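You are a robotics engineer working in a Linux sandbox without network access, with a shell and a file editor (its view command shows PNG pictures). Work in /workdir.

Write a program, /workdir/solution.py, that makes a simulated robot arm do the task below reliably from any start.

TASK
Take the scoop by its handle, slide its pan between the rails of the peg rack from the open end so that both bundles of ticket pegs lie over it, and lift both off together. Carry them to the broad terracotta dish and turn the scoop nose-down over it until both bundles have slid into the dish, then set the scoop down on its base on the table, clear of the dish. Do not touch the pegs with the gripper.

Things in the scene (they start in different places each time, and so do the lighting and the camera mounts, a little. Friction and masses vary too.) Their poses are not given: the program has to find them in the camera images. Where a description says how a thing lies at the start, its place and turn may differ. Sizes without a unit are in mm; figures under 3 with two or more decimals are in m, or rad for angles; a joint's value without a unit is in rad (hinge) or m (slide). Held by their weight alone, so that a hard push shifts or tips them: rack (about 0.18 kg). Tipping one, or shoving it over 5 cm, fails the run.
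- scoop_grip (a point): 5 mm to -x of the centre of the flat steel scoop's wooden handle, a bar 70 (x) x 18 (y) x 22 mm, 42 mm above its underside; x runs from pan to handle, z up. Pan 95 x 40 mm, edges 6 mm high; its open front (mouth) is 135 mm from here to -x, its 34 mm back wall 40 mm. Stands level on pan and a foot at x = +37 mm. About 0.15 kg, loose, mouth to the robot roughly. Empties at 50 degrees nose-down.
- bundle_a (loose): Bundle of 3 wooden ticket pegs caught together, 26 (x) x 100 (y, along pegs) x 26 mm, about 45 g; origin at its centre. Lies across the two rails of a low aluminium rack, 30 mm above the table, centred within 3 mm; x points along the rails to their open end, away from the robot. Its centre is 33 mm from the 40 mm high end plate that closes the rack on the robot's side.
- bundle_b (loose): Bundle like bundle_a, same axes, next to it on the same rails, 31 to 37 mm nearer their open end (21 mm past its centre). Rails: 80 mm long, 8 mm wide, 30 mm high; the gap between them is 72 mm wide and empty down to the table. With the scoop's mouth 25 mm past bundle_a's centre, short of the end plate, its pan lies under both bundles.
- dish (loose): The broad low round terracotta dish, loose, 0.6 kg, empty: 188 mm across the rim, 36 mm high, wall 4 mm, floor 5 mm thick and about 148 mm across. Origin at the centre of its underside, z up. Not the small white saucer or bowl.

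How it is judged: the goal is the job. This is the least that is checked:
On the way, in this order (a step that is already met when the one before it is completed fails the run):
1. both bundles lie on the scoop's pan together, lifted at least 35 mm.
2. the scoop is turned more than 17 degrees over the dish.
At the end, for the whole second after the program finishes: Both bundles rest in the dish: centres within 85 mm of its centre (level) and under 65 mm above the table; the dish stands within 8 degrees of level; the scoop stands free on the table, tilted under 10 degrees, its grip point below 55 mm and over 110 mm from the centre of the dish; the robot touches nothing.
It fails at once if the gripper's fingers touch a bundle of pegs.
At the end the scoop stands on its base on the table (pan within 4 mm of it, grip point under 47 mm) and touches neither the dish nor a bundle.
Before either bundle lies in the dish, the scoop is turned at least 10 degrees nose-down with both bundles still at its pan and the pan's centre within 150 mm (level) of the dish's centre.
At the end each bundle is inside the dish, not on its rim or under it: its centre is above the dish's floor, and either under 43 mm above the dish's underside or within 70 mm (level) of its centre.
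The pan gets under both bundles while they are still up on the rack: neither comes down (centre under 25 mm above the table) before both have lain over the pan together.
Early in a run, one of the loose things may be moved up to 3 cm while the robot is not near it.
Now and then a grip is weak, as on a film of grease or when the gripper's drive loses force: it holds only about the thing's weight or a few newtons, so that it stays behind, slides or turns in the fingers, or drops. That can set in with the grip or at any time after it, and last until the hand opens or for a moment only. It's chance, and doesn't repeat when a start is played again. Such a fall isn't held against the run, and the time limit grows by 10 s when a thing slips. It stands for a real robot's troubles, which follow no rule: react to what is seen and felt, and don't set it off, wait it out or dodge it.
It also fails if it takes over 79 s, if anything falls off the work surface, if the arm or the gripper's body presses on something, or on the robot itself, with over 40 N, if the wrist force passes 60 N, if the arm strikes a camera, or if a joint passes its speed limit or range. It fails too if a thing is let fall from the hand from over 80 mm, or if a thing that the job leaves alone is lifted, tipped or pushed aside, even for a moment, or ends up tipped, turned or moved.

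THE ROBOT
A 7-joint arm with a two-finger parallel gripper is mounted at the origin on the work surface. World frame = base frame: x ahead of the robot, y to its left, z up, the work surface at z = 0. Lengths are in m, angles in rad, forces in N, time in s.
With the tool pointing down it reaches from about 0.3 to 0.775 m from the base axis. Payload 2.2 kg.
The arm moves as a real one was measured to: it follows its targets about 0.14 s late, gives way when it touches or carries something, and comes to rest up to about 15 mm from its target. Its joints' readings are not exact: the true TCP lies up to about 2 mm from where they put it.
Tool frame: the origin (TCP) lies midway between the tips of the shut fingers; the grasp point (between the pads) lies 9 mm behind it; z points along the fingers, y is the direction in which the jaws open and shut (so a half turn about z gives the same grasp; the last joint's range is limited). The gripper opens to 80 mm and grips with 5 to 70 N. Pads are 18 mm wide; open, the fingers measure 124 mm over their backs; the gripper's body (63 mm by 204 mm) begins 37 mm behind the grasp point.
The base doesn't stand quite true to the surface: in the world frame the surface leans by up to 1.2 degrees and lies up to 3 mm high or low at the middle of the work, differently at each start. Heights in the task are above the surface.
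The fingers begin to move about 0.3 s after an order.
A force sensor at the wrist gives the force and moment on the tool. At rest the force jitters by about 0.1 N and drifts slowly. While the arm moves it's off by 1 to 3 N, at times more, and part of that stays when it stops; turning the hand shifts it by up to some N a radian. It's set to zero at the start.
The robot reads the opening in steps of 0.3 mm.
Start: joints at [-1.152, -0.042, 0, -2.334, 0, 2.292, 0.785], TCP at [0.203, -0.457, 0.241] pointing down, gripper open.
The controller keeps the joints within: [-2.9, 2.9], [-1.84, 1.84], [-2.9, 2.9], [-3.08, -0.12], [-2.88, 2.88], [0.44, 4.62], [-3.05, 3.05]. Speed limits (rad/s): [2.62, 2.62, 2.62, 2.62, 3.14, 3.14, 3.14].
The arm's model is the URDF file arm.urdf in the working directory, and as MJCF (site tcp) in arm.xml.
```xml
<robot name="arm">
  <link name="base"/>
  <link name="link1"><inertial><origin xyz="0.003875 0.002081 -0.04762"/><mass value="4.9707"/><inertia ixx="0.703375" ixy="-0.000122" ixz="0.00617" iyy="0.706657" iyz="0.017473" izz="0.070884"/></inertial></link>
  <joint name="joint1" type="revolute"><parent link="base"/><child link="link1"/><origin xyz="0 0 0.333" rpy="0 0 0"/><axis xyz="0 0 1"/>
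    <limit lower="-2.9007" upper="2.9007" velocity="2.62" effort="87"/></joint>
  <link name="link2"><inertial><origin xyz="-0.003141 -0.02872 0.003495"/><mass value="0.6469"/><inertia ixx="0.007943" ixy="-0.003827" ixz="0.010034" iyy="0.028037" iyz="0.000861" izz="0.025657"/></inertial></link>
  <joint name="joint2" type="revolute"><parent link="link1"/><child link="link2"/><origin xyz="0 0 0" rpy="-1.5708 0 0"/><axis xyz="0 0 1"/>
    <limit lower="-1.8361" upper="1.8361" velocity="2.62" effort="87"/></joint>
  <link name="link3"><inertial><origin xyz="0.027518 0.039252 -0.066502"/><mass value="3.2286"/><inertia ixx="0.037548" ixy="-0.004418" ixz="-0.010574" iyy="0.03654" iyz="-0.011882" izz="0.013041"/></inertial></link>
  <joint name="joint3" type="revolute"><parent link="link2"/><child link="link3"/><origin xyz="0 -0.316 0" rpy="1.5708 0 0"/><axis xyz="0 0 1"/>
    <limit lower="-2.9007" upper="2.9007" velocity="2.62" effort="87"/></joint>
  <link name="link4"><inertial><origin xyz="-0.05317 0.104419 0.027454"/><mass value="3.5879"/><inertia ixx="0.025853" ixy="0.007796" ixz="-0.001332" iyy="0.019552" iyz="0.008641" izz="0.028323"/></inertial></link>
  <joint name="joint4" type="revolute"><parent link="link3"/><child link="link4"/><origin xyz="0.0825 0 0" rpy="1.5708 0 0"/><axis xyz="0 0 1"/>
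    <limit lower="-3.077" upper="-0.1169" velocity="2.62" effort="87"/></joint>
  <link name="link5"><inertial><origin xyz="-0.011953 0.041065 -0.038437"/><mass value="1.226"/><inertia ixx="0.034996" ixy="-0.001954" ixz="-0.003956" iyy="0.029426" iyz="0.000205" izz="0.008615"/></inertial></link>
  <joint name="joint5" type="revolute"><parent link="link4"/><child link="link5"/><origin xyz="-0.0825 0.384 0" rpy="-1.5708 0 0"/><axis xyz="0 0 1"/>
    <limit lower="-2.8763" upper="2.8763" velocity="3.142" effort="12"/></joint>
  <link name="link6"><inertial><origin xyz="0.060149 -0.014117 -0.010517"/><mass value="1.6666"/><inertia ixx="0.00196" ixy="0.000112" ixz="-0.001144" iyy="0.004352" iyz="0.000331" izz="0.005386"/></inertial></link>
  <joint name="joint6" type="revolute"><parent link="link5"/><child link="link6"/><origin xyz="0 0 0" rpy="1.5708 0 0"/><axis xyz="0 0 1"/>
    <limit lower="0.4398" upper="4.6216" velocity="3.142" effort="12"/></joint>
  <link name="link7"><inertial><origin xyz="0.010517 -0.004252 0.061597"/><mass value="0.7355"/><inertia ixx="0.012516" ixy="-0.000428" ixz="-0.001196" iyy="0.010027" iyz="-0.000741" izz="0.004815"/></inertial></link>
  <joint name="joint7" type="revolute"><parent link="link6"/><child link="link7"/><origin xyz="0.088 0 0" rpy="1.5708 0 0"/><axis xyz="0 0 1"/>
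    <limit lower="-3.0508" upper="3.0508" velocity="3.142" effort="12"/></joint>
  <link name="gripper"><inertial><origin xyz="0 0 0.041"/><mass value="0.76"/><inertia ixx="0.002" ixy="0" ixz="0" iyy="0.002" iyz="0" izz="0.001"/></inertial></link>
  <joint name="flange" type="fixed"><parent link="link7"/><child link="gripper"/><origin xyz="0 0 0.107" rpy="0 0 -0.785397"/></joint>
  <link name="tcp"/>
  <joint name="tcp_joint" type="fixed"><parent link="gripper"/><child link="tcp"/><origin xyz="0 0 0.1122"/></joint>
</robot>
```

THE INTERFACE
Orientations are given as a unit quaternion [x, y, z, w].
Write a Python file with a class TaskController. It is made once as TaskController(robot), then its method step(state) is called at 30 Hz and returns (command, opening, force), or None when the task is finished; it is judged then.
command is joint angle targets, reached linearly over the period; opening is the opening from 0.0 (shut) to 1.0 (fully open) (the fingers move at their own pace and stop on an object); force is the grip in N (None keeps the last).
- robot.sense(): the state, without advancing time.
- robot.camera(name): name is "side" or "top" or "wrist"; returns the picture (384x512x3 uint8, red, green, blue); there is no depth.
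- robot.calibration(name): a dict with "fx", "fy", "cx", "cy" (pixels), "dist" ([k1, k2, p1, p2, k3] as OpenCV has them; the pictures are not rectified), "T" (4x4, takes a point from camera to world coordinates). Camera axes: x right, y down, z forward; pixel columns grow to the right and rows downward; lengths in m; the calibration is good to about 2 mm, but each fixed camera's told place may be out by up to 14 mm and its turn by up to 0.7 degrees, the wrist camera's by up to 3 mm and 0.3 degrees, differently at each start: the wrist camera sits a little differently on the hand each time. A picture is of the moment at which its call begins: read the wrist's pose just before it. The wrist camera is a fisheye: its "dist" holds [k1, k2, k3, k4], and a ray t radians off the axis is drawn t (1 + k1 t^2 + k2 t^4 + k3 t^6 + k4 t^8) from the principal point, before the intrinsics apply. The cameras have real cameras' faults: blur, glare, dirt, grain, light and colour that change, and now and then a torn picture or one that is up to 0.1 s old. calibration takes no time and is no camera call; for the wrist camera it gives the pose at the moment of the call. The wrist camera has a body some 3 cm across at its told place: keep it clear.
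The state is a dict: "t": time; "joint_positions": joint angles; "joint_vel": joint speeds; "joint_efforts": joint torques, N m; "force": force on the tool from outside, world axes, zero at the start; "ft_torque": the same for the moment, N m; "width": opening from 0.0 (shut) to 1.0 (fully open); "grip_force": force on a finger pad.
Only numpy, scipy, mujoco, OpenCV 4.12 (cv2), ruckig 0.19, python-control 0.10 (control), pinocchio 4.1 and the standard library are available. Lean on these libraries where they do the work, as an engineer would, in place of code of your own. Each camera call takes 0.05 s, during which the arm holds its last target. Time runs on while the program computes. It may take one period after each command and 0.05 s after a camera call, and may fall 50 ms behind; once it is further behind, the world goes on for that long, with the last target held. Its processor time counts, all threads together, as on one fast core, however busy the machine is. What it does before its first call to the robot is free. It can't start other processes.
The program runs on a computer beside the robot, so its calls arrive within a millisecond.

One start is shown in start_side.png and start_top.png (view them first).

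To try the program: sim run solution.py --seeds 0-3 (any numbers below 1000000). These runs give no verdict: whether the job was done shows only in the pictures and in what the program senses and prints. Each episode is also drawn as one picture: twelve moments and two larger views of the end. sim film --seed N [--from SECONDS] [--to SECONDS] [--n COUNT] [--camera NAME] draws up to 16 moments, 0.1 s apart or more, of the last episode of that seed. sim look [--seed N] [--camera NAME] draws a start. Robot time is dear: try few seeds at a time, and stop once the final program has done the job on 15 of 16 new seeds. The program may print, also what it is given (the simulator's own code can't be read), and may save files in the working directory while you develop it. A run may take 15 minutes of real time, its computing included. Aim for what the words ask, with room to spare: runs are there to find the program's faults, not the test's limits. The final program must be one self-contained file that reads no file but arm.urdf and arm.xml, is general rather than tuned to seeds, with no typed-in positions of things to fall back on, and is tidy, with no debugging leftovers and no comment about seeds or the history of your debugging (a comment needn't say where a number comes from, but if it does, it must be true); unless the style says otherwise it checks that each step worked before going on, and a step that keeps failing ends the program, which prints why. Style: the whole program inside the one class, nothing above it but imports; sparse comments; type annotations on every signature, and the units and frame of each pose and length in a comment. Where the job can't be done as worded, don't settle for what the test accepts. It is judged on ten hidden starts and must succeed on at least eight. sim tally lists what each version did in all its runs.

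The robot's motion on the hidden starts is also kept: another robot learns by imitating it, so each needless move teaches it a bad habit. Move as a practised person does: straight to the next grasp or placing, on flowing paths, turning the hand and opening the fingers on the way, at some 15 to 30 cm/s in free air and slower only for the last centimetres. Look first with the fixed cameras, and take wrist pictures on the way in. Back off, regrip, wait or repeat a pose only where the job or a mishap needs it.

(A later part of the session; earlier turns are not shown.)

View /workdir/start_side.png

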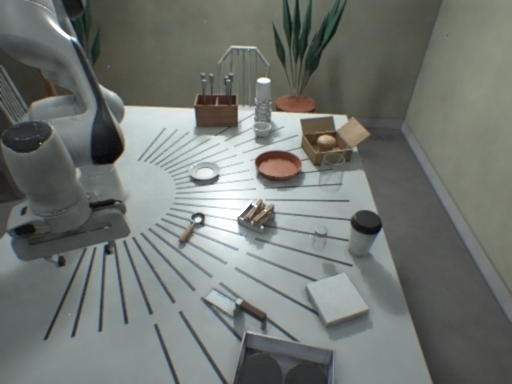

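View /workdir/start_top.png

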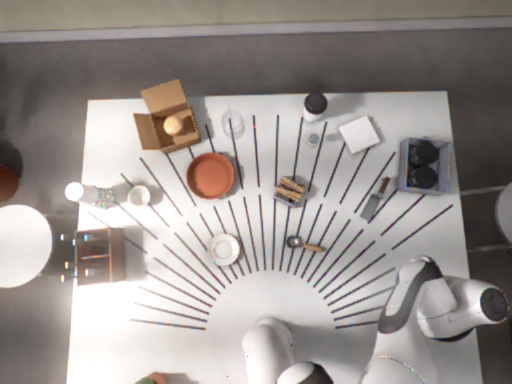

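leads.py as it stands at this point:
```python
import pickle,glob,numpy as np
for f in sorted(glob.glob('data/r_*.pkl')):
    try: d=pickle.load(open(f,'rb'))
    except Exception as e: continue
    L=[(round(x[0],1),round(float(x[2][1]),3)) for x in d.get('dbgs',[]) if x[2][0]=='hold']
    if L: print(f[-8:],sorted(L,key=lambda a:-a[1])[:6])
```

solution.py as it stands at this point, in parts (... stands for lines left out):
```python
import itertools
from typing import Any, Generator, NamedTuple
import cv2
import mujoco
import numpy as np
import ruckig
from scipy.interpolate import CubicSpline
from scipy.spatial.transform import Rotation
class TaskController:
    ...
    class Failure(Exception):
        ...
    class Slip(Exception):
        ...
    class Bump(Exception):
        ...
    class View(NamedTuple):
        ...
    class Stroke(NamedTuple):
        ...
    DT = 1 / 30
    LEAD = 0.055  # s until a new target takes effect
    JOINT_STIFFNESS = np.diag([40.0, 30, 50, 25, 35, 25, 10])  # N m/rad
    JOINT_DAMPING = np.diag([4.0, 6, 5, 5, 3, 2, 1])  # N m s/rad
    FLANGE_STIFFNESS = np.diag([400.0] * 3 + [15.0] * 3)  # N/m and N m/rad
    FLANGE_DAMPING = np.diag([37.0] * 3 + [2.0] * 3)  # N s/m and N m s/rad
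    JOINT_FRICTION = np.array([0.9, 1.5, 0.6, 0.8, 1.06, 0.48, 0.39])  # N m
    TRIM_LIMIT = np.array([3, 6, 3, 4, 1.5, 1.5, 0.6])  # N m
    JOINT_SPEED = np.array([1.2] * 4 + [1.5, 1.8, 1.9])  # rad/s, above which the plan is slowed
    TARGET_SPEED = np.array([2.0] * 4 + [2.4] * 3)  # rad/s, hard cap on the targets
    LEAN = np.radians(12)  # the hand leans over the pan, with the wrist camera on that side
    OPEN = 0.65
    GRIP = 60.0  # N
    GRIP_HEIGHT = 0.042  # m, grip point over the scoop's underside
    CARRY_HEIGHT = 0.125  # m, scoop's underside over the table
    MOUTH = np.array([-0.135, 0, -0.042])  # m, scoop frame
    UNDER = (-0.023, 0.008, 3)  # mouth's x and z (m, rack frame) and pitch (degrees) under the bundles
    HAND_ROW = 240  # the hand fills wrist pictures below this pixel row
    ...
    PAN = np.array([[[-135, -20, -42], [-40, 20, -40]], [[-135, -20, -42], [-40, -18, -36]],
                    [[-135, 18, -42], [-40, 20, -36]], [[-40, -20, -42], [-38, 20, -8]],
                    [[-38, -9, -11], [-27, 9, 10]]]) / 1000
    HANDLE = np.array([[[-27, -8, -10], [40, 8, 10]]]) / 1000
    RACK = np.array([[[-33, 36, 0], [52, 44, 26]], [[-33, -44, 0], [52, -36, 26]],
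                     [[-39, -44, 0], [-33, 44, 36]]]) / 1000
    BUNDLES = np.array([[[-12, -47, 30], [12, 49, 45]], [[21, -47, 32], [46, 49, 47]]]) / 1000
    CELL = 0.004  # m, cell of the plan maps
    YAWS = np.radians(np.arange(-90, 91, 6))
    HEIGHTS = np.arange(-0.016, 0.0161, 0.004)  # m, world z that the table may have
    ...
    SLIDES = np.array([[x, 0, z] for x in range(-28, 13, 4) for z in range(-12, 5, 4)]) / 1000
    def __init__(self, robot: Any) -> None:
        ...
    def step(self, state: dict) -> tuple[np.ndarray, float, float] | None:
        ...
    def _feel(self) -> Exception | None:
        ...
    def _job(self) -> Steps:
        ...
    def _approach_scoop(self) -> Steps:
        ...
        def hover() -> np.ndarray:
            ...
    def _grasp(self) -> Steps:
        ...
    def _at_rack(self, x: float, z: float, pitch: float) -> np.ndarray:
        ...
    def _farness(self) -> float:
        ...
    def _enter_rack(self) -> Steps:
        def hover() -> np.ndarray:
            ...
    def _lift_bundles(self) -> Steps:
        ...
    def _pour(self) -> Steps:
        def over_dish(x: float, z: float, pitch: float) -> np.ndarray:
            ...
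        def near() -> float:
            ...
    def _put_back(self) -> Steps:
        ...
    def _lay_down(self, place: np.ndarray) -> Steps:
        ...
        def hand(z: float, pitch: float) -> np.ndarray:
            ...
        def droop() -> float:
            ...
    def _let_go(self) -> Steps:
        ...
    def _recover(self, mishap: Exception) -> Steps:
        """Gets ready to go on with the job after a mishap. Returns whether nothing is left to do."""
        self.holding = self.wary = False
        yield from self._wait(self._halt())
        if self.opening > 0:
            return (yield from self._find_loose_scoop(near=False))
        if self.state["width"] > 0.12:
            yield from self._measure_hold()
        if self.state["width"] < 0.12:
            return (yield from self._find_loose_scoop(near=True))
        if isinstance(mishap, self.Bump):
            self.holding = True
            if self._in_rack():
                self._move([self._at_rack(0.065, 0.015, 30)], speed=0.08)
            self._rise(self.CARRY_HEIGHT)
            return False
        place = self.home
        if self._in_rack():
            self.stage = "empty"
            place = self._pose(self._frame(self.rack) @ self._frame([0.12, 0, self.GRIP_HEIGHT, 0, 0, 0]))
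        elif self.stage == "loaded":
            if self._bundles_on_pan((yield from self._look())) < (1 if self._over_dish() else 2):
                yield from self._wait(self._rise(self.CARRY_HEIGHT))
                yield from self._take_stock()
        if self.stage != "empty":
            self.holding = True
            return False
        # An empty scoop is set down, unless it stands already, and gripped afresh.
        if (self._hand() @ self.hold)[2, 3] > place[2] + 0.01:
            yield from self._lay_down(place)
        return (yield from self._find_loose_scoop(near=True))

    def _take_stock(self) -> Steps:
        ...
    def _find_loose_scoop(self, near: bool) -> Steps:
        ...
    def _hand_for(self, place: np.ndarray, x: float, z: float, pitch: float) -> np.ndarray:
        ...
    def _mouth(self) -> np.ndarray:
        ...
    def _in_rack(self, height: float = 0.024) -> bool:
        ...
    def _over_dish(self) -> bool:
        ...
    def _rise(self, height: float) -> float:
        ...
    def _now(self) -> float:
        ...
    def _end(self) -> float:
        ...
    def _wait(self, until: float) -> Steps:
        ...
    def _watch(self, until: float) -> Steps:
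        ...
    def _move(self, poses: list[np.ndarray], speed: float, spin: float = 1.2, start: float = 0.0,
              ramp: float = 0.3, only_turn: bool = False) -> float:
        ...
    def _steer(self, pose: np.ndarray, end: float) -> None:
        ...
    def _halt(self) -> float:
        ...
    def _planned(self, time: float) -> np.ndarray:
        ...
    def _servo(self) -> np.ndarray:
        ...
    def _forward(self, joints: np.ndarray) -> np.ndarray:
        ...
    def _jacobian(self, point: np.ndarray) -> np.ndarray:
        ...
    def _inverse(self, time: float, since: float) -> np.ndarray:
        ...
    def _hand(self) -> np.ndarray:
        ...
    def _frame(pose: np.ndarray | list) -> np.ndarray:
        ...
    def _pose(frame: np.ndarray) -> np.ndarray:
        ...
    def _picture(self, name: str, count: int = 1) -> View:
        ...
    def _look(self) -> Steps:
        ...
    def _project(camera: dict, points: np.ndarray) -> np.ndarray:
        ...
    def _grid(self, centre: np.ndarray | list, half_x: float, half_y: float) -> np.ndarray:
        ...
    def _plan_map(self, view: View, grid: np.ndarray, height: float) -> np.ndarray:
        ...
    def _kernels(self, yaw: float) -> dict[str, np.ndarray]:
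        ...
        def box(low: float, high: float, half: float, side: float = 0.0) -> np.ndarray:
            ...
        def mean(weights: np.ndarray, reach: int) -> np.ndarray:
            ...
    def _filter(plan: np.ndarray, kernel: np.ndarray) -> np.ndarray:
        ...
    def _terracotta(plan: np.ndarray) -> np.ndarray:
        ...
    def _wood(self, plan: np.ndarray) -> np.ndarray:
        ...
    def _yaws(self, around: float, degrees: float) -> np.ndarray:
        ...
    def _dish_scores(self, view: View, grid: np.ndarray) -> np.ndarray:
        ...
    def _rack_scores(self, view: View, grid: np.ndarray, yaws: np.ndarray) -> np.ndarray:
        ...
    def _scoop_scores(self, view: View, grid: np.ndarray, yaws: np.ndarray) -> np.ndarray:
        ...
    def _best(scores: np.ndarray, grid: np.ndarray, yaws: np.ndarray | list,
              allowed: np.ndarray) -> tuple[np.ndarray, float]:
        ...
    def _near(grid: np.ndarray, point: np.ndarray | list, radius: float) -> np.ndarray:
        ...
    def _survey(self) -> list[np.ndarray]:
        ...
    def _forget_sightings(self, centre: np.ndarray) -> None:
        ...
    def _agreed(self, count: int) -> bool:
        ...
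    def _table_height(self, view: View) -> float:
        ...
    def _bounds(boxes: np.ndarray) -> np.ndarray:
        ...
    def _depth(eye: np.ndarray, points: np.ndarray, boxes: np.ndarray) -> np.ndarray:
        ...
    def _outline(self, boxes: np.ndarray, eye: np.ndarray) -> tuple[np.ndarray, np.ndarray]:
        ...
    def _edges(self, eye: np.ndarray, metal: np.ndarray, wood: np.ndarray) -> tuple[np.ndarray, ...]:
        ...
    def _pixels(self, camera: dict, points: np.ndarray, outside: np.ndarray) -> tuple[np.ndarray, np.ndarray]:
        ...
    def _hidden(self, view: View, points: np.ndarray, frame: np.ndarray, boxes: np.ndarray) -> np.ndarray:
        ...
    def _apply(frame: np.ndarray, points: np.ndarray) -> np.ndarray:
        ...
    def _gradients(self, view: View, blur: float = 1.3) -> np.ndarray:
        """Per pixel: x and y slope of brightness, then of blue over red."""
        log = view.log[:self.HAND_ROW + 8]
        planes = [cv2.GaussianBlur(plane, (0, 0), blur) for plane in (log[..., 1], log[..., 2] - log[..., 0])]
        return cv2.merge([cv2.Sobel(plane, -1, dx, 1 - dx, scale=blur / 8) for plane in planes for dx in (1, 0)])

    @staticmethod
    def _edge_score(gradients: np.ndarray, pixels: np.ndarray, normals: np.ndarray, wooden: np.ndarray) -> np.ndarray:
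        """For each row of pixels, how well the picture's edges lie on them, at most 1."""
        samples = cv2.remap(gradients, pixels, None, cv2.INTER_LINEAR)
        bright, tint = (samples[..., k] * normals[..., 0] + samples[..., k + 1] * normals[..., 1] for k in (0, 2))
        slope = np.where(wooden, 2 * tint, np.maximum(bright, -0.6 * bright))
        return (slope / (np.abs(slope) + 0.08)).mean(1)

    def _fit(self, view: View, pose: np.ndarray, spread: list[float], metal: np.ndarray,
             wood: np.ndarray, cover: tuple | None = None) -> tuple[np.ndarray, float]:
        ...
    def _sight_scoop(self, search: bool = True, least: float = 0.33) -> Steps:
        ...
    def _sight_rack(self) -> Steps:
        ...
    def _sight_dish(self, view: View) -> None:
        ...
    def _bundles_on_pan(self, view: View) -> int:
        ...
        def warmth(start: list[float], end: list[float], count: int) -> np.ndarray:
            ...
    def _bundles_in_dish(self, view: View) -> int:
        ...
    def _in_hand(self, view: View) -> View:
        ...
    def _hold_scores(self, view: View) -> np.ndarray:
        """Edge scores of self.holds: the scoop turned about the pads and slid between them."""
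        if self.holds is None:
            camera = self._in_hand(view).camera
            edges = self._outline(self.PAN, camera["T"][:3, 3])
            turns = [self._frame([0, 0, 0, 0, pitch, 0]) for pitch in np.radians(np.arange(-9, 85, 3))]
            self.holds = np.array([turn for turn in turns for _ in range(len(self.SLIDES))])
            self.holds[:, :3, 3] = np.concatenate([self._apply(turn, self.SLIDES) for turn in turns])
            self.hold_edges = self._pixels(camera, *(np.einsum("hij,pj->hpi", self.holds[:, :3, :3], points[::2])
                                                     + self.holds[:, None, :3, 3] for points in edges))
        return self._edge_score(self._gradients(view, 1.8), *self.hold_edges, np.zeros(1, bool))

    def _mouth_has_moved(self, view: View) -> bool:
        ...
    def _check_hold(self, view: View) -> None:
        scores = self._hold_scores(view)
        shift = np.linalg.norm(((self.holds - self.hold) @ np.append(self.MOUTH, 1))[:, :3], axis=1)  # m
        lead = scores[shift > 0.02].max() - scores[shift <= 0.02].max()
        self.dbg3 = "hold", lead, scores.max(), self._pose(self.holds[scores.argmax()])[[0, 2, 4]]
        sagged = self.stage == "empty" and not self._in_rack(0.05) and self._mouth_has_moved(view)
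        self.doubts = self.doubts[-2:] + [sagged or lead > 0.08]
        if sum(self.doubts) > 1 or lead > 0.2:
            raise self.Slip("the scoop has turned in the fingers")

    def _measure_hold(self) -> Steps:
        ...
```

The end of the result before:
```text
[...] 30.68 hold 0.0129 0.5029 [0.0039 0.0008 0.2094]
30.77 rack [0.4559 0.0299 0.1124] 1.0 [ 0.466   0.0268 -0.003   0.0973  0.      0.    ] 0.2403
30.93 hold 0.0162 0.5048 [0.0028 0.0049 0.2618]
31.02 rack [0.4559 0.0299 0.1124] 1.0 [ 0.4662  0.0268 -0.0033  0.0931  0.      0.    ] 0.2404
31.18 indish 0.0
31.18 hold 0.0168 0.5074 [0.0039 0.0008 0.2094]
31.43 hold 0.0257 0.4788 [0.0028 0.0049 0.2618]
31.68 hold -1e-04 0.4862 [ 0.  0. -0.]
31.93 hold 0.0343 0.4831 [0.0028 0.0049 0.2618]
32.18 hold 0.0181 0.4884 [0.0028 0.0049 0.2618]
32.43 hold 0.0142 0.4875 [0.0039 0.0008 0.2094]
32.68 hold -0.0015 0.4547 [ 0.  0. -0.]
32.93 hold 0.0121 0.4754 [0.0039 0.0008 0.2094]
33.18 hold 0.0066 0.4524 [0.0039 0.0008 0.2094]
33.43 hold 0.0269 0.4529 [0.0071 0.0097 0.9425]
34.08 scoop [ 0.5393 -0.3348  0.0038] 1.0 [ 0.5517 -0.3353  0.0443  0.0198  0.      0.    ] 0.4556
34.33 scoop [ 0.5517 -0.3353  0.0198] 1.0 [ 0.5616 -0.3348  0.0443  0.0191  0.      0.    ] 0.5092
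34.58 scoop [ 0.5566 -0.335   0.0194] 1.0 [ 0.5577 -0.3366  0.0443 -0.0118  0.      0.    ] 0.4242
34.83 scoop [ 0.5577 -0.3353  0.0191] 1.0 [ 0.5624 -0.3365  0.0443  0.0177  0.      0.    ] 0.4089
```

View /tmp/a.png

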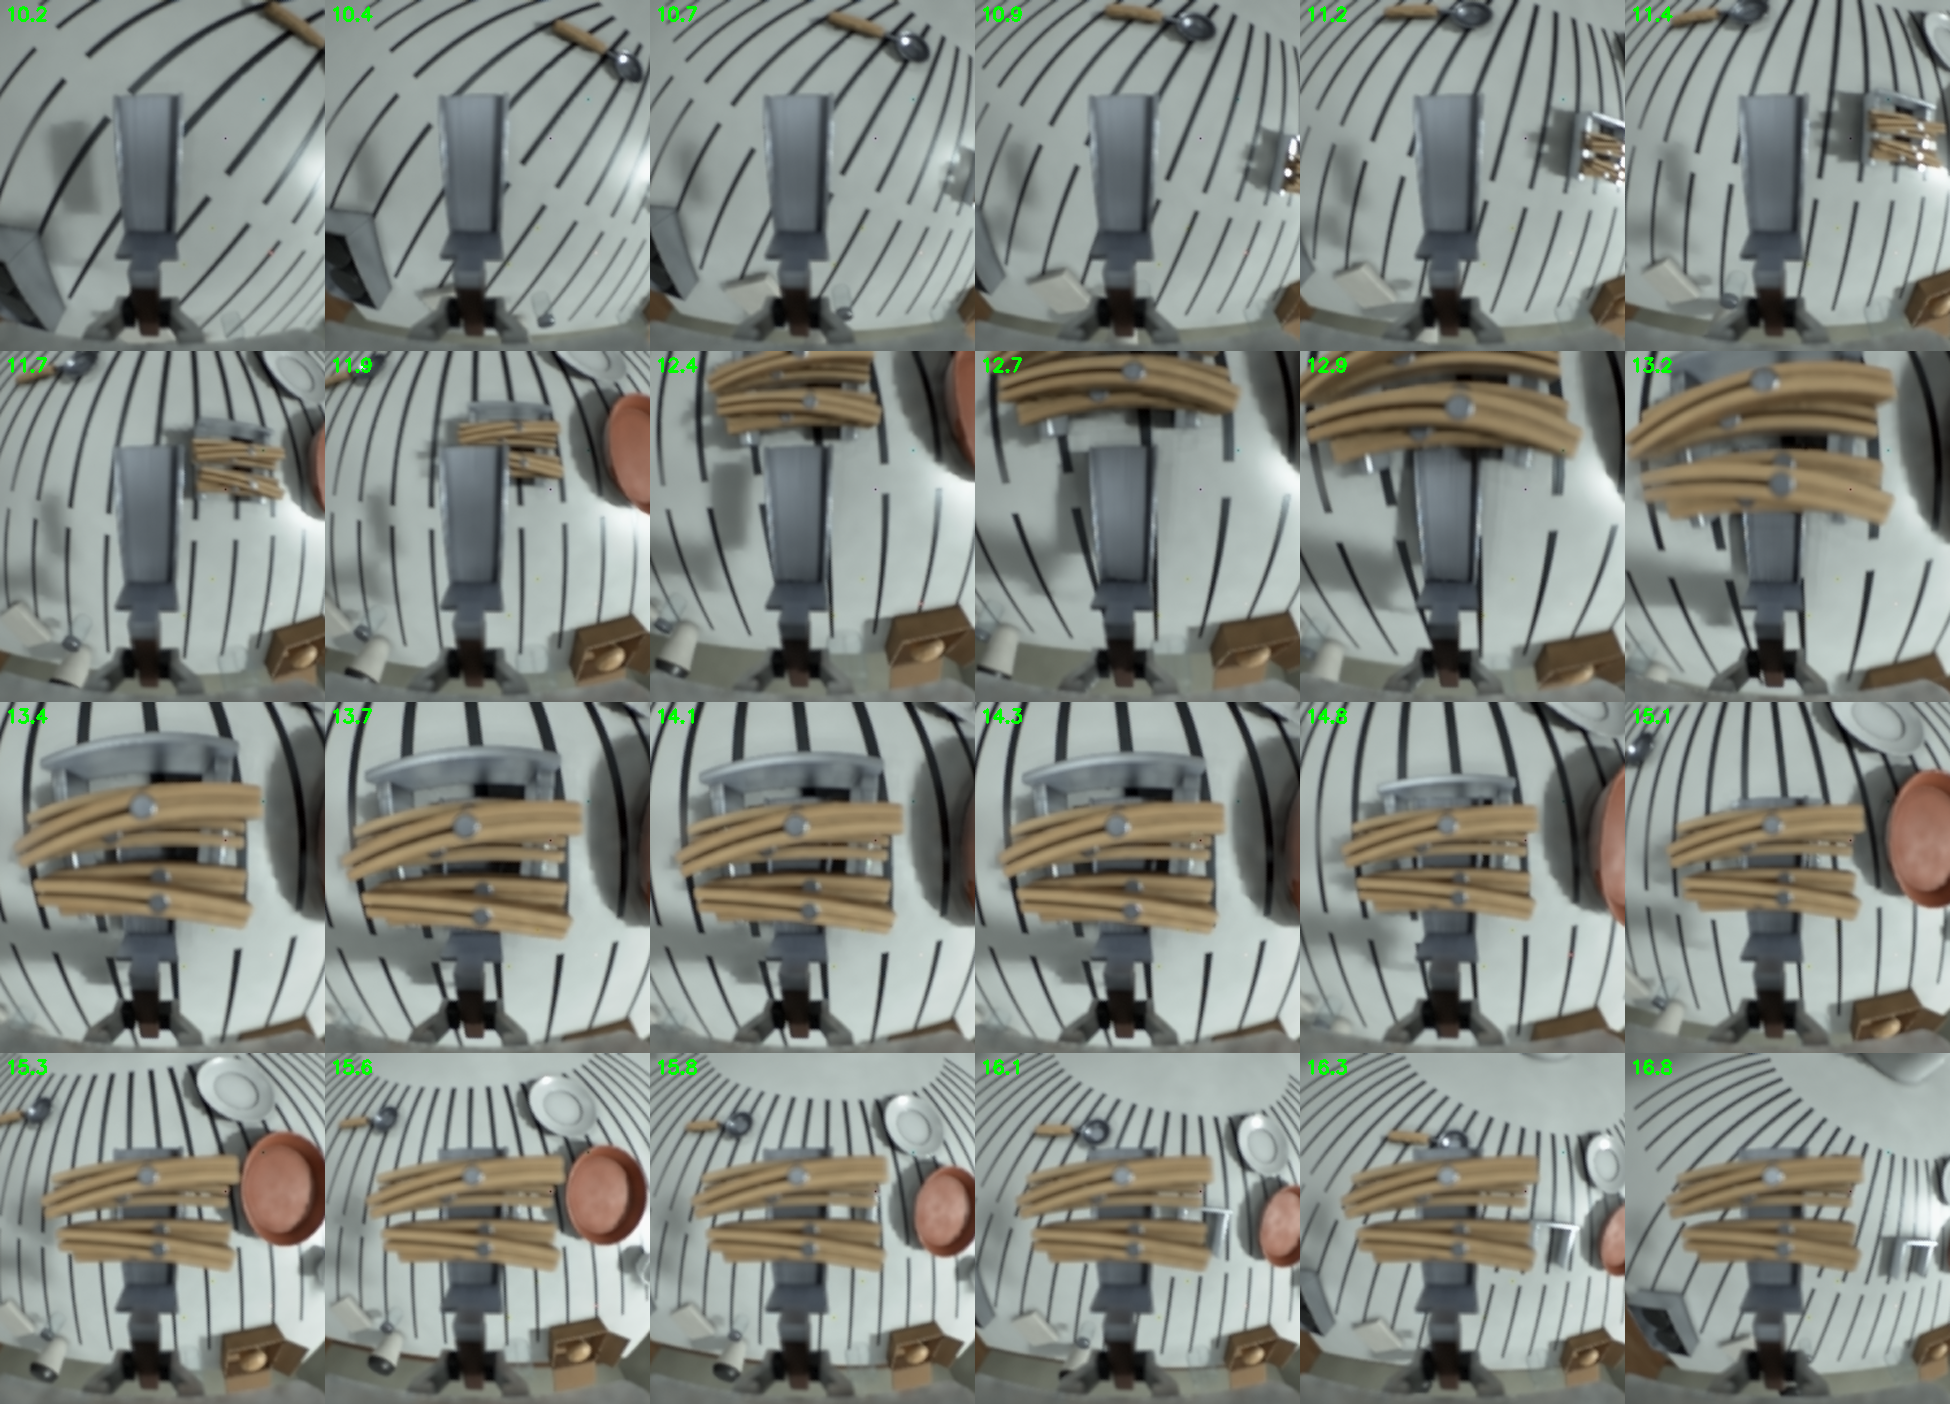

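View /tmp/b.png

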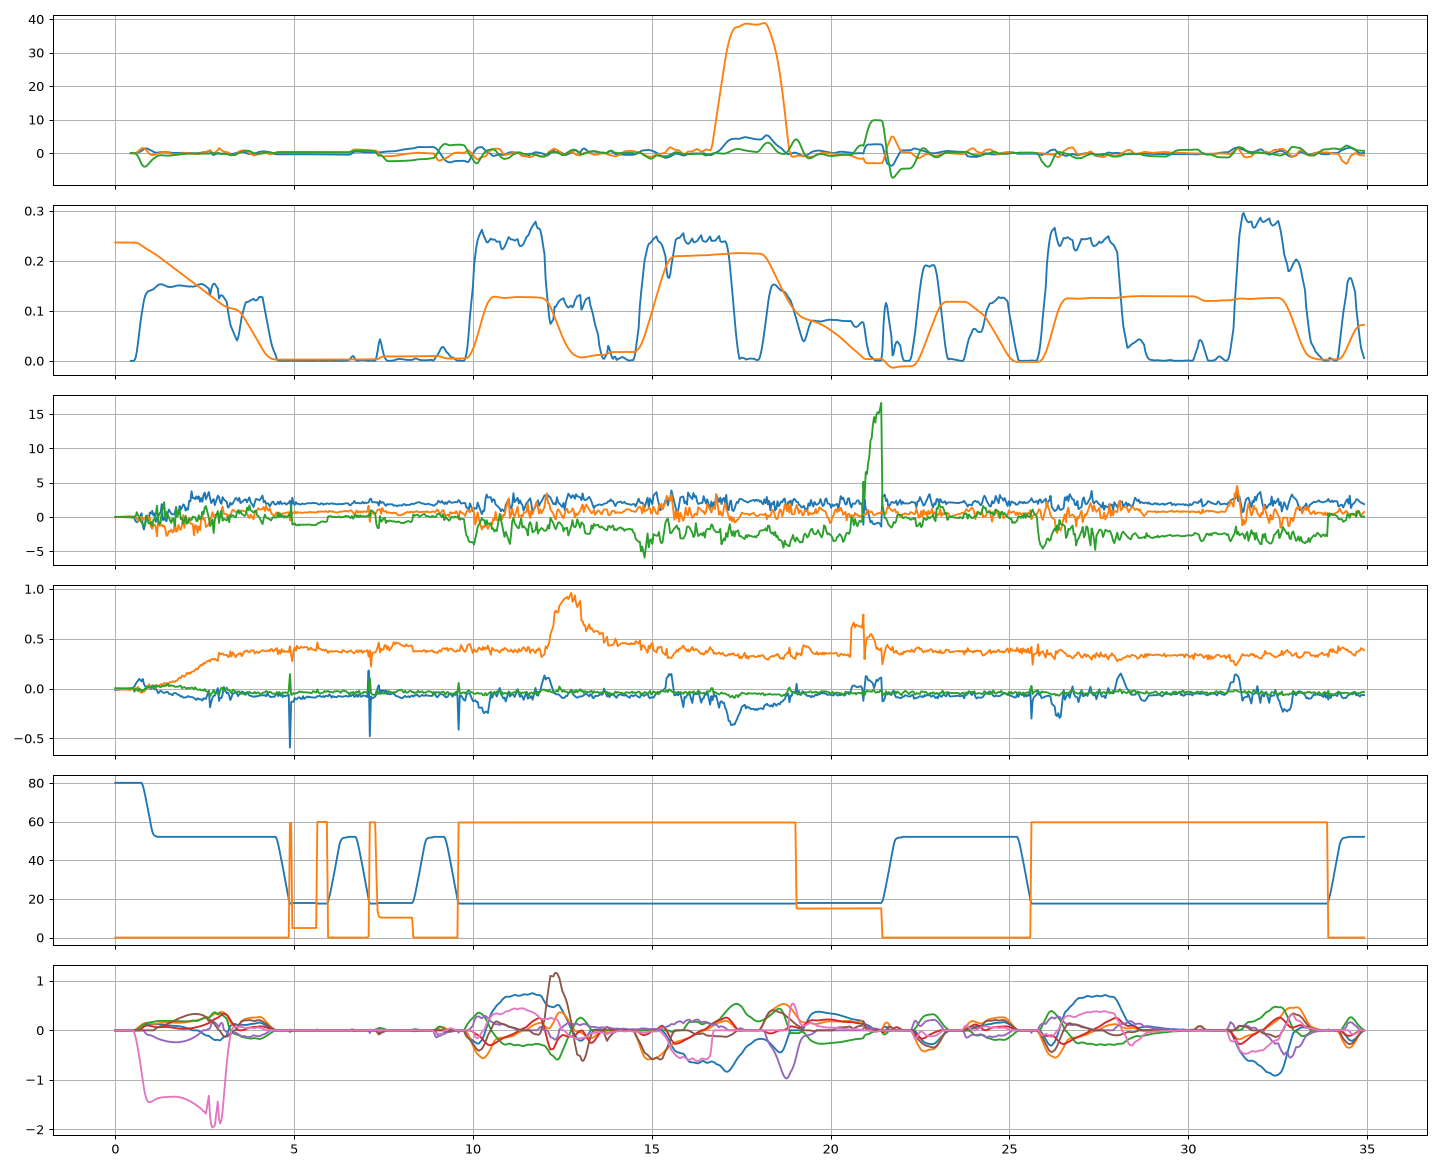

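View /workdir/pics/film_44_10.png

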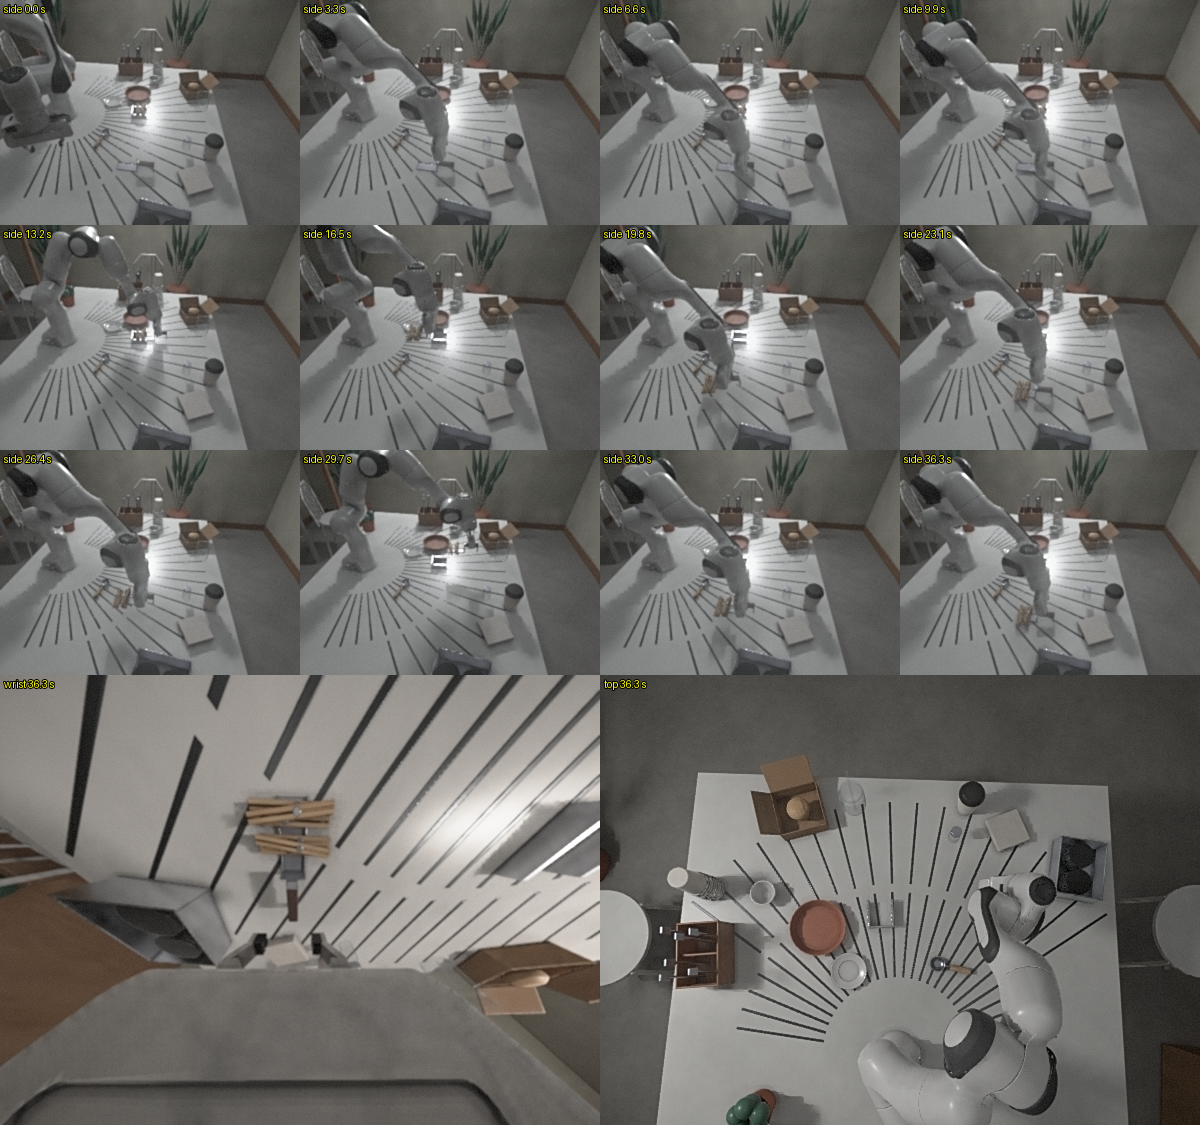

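```bash
cd /workdir && cat lib.py; cat > off4.py <<'E'
from lib import *
import solution,sys
np.set_printoptions(precision=3,suppress=True,linewidth=220)
for f in sorted(glob.glob('data/r_*.pkl')):
    try: d=pickle.load(open(f,'rb'))
    except Exception: continue
    if 'dbgs' not in d: continue
    idx=[x[1] for x in d['dbgs'] if x[2][0]=='hold' and x[1]<len(d['pics'])]
    if not idx: continue
    if 'c' not in globals(): c=solution.TaskController(None)
    c.holds=None; c.rack=d['rack']; out=[]
    for i in idx:
        im,cam,st,n,names,hold=d['pics'][i]
        if f[-8:-4]=='8744' and 14<st['t']<22: hold=np.eye(4)
        c.state=st; c.hold=hold
        v=c.View(np.log(im.astype(np.float32)+8),cam,c._hand())
        sc=c._hold_scores(v)
        shift=np.linalg.norm(((c.holds-hold)@np.append(c.MOUTH,1))[:,:3],axis=1)
        out.append((round(st['t'],1),round(float(sc[shift>.02].max()-sc[shift<=.02].max()),3),round(np.degrees(c._pose(c.holds[sc.argmax()])[4]))))
    print(f[-8:],sorted(sorted(out,key=lambda a:-a[1])[:7]))
E
OMP_NUM_THREADS=1 python off4.py
python - <<'E'
s=open('/workdir/solution.py').read()
def rep(a,b):
    global s
    assert s.count(a)==1,a
    s=s.replace(a,b)
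rep('''        return self._edge_score(self._gradients(view, 1.8), *self.hold_edges, np.zeros(1, bool))
''','''        # Edges that pegs cover count for nothing, and the mouth cannot be under the table.
        colours = cv2.resize(view.log[:self.HAND_ROW], None, fx=0.25, fy=0.25, interpolation=cv2.INTER_AREA)
        pegs = cv2.dilate(np.float32(self._wood(colours - np.median(colours, (0, 1))) > 0.5), np.ones((3, 3)))
        shown = 1 - cv2.remap(pegs, self.hold_edges[0] / 4 - 0.375, None, cv2.INTER_LINEAR)
        scores = self._edge_score(self._gradients(view, 1.8), *self.hold_edges, np.zeros(1, bool), shown)
        return np.where(self.holds @ np.append(self.MOUTH, 1) @ view.hand[2] > self.rack[2] - 0.015, scores, 0)
''')
rep('''    def _edge_score(gradients: np.ndarray, pixels: np.ndarray, normals: np.ndarray, wooden: np.ndarray) -> np.ndarray:
''','''    def _edge_score(gradients: np.ndarray, pixels: np.ndarray, normals: np.ndarray, wooden: np.ndarray,
                    shown: np.ndarray | None = None) -> np.ndarray:
''')
rep('''        return (slope / (np.abs(slope) + 0.08)).mean(1)''','''        return np.average(slope / (np.abs(slope) + 0.08), 1, None if shown is None else shown + 0.05)''')
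open('/workdir/solution.py','w').write(s)
E
echo; OMP_NUM_THREADS=1 python off4.py
```

```text
import numpy as np, cv2, pickle, glob, mujoco
from scipy.spatial.transform import Rotation as Rot
np.set_printoptions(precision=4,suppress=True,linewidth=160)
m=mujoco.MjModel.from_xml_path('/workdir/arm.xml'); dd=mujoco.MjData(m)
def fk(q):
    dd.qpos[:]=q; mujoco.mj_kinematics(m,dd); T=np.eye(4); T[:3,:3]=dd.site_xmat[0].reshape(3,3); T[:3,3]=dd.site_xpos[0]; return T
def proj(c,P):
    T=c['T']; p=(P-T[:3,3])@T[:3,:3]; k=c['dist']
    if len(k)==4:
        r=np.hypot(p[...,0],p[...,1])+1e-12; t=np.arctan2(r,p[...,2]); s=t*(1+k[0]*t**2+k[1]*t**4)/r
        x=p[...,0]*s;y=p[...,1]*s
    else:
        a=p[...,0]/p[...,2];b=p[...,1]/p[...,2];r2=a*a+b*b;s=1+k[0]*r2+k[1]*r2**2+k[4]*r2**3
        x=a*s+2*k[2]*a*b+k[3]*(r2+2*a*a);y=b*s+k[2]*(r2+2*b*b)+2*k[3]*a*b
    return np.stack([c['fx']*x+c['cx'],c['fy']*y+c['cy']],-1)
def ortho(im,c,z,x0=0.2,x1=0.95,y0=-0.6,y1=0.6,res=0.001):
    X,Y=np.meshgrid(np.arange(x1,x0,-res),np.arange(y1,y0,-res),indexing='ij')
    uv=proj(c,np.stack([X,Y,0*X+z],-1)).astype('f4')
    return cv2.remap(im,uv[...,0],uv[...,1],cv2.INTER_CUBIC)
9244.pkl [(13.4, -0.029, -9), (13.6, -0.0, -6), (13.9, 0.003, -9), (14.2, -0.018, -6), (16.9, -0.014, -6), (17.4, -0.016, -9), (21.7, -0.029, -9)]
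8602.pkl [(8.1, 0.082, 18), (8.3, 0.035, 24), (8.8, 0.063, 21), (9.6, 0.028, 24), (9.8, 0.03, 81), (10.1, 0.185, 33), (23.6, 0.023, 6)]
8556.pkl [(5.8, -0.005, -9), (6.0, -0.005, -6), (9.1, -0.002, -9), (9.6, 0.008, 18), (13.1, -0.001, 3), (13.6, 0.008, 9), (17.1, -0.002, -6)]
0720.pkl [(9.6, 0.032, 15), (9.8, 0.037, 12), (10.1, 0.036, 15), (10.3, 0.038, 12), (11.1, 0.033, 9), (11.8, 0.046, 24), (12.1, 0.049, 24)]
5108.pkl [(7.9, 0.021, 12), (8.1, 0.029, 12), (8.4, 0.028, 12), (8.6, 0.029, 12), (8.9, 0.029, 12), (11.4, 0.017, 24), (11.6, 0.017, 15)]
6652.pkl [(5.8, 0.037, 9), (6.1, 0.049, 6), (21.9, 0.02, 12), (22.1, 0.011, 12), (23.1, 0.009, 12), (23.9, 0.022, 15), (25.9, 0.005, 9)]
2626.pkl [(8.6, -0.011, -3), (9.1, 0.043, 15), (9.4, 0.023, 33), (9.7, 0.056, 30), (9.9, 0.094, 30), (10.2, 0.18, 42), (10.4, 0.206, 42)]
5122.pkl [(6.6, 0.133, 69), (12.8, 0.004, -9), (13.0, -0.001, -9), (13.4, 0.005, -9), (15.2, 0.011, -3), (15.5, 0.014, 84), (19.0, 0.009, -9)]
5005.pkl [(12.3, 0.05, 15), (12.8, 0.023, 24), (13.1, 0.075, 24), (13.3, 0.167, 36), (13.6, 0.221, 39), (25.5, 0.023, -9), (28.3, 0.013, 63)]
9932.pkl [(9.5, 0.033, 15), (10.3, 0.03, 15), (10.5, 0.034, 15), (10.8, 0.041, 15), (11.3, 0.033, 15), (11.5, 0.081, 30), (11.8, 0.284, 66)]
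8634.pkl [(13.4, 0.034, -9), (17.1, 0.032, 57), (18.4, 0.037, 60), (18.9, 0.036, 27), (19.1, 0.046, 27), (19.4, 0.068, 60), (22.7, 0.033, 15)]
0420.pkl [(8.1, 0.009, -9), (14.2, 0.008, 12), (14.5, 0.023, 18), (18.2, 0.007, 9), (18.5, 0.013, 9), (18.8, 0.008, 6), (23.8, 0.012, -9)]
8744.pkl [(13.4, 0.098, 63), (13.7, 0.124, 69), (25.7, 0.044, 24), (25.9, 0.035, 12), (27.9, 0.043, 15), (31.9, 0.034, 15), (33.4, 0.027, 54)]

9244.pkl [(13.9, -0.007, 0), (14.2, -0.031, -9), (14.4, -0.029, 0), (16.7, -0.024, 3), (16.9, -0.014, 6), (17.2, -0.02, -6), (21.7, -0.021, -9)]
8602.pkl [(8.1, 0.04, 15), (8.6, 0.007, 6), (9.3, 0.014, -9), (10.1, 0.138, 27), (24.1, 0.007, 12), (24.4, 0.014, 12), (24.6, 0.013, 12)]
8556.pkl [(5.8, -0.005, -9), (6.0, -0.005, -6), (8.8, -0.003, 6), (13.1, -0.001, 3), (13.4, -0.005, 3), (13.6, 0.008, 9), (17.1, -0.002, -6)]
0720.pkl [(9.8, 0.016, 12), (10.1, 0.013, 12), (10.3, 0.011, 12), (11.1, 0.011, 12), (11.6, 0.02, 12), (11.8, 0.011, 12), (12.1, 0.012, 12)]
5108.pkl [(8.1, -0.003, -6), (8.4, -0.008, 9), (8.6, 0.012, 12), (8.9, -0.002, 9), (9.1, -0.001, 9), (14.2, -0.002, 9), (15.7, -0.007, 9)]
6652.pkl [(5.8, 0.037, 9), (6.1, 0.049, 6), (21.1, -0.001, 0), (21.9, 0.007, 9), (22.9, -0.006, -6), (27.1, -0.005, 3), (27.4, -0.003, 3)]
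2626.pkl [(9.1, 0.002, 9), (9.4, -0.023, 3), (9.7, -0.014, 3), (9.9, 0.036, 15), (10.2, 0.217, 30), (10.4, 0.131, 42), (13.3, -0.014, 42)]
5122.pkl [(5.6, -0.004, -3), (6.4, -0.01, 0), (6.6, 0.133, 69), (12.8, 0.018, -9), (15.2, 0.013, -3), (18.5, -0.011, 9), (19.0, 0.013, -9)]
5005.pkl [(12.3, 0.019, 9), (13.1, 0.015, 15), (13.3, 0.17, 33), (13.6, 0.177, 39), (25.5, 0.036, -9), (27.8, -0.013, 3), (29.3, -0.004, 9)]
9932.pkl [(8.4, 0.008, -9), (8.7, 0.012, -9), (8.9, 0.035, -9), (10.8, 0.018, 12), (11.5, 0.05, 18), (11.8, 0.265, 66), (15.2, 0.039, 75)]
8634.pkl [(13.4, 0.034, -9), (19.1, 0.016, 12), (22.2, 0.012, 15), (22.4, 0.02, 15), (22.7, 0.033, 15), (22.9, 0.016, 12), (23.7, 0.006, 12)]
0420.pkl [(8.1, 0.009, -9), (18.0, 0.001, 6), (18.2, -0.008, 3), (18.5, -0.005, 3), (18.8, 0.0, 6), (20.2, -0.012, 0), (23.8, 0.012, -9)]
8744.pkl [(9.9, -0.005, -3), (10.2, 0.005, 15), (10.4, -0.004, -6), (10.7, -0.003, 3), (11.7, -0.003, 3), (13.4, 0.012, 15), (13.7, 0.002, 15)]
```

```bash
cd /workdir && python - <<'E'
s=open('/workdir/solution.py').read()
def rep(a,b):
    global s
    assert s.count(a)==1,a
    s=s.replace(a,b)
rep("view.hand[2] > self.rack[2] - 0.015, scores, 0)","view.hand[2] > -0.02, scores, 0)")
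rep("sum(self.doubts) > 1 or lead > 0.2","sum(self.doubts) > 1 or lead > 0.15")
rep('''        elif self.stage == "loaded":
            if self._bundles_on_pan((yield from self._look())) < (1 if self._over_dish() else 2):
                yield from self._wait(self._rise(self.CARRY_HEIGHT))
                yield from self._take_stock()
        if self.stage != "empty":
            self.holding = True
''','''        elif self.stage != "poured":
            if self._bundles_on_pan((yield from self._look())) >= (1 if self._over_dish() else 2):
                self.stage = "loaded"
            elif self.stage == "loaded":
                yield from self._wait(self._rise(self.CARRY_HEIGHT))
                yield from self._take_stock()
        if self.stage != "empty":
            self.holding = True
            if self.stage == "loaded" and not self._over_dish():
                self._rise(self.CARRY_HEIGHT)
''')
open('/workdir/solution.py','w').write(s)
E
```

View /tmp/a8.png

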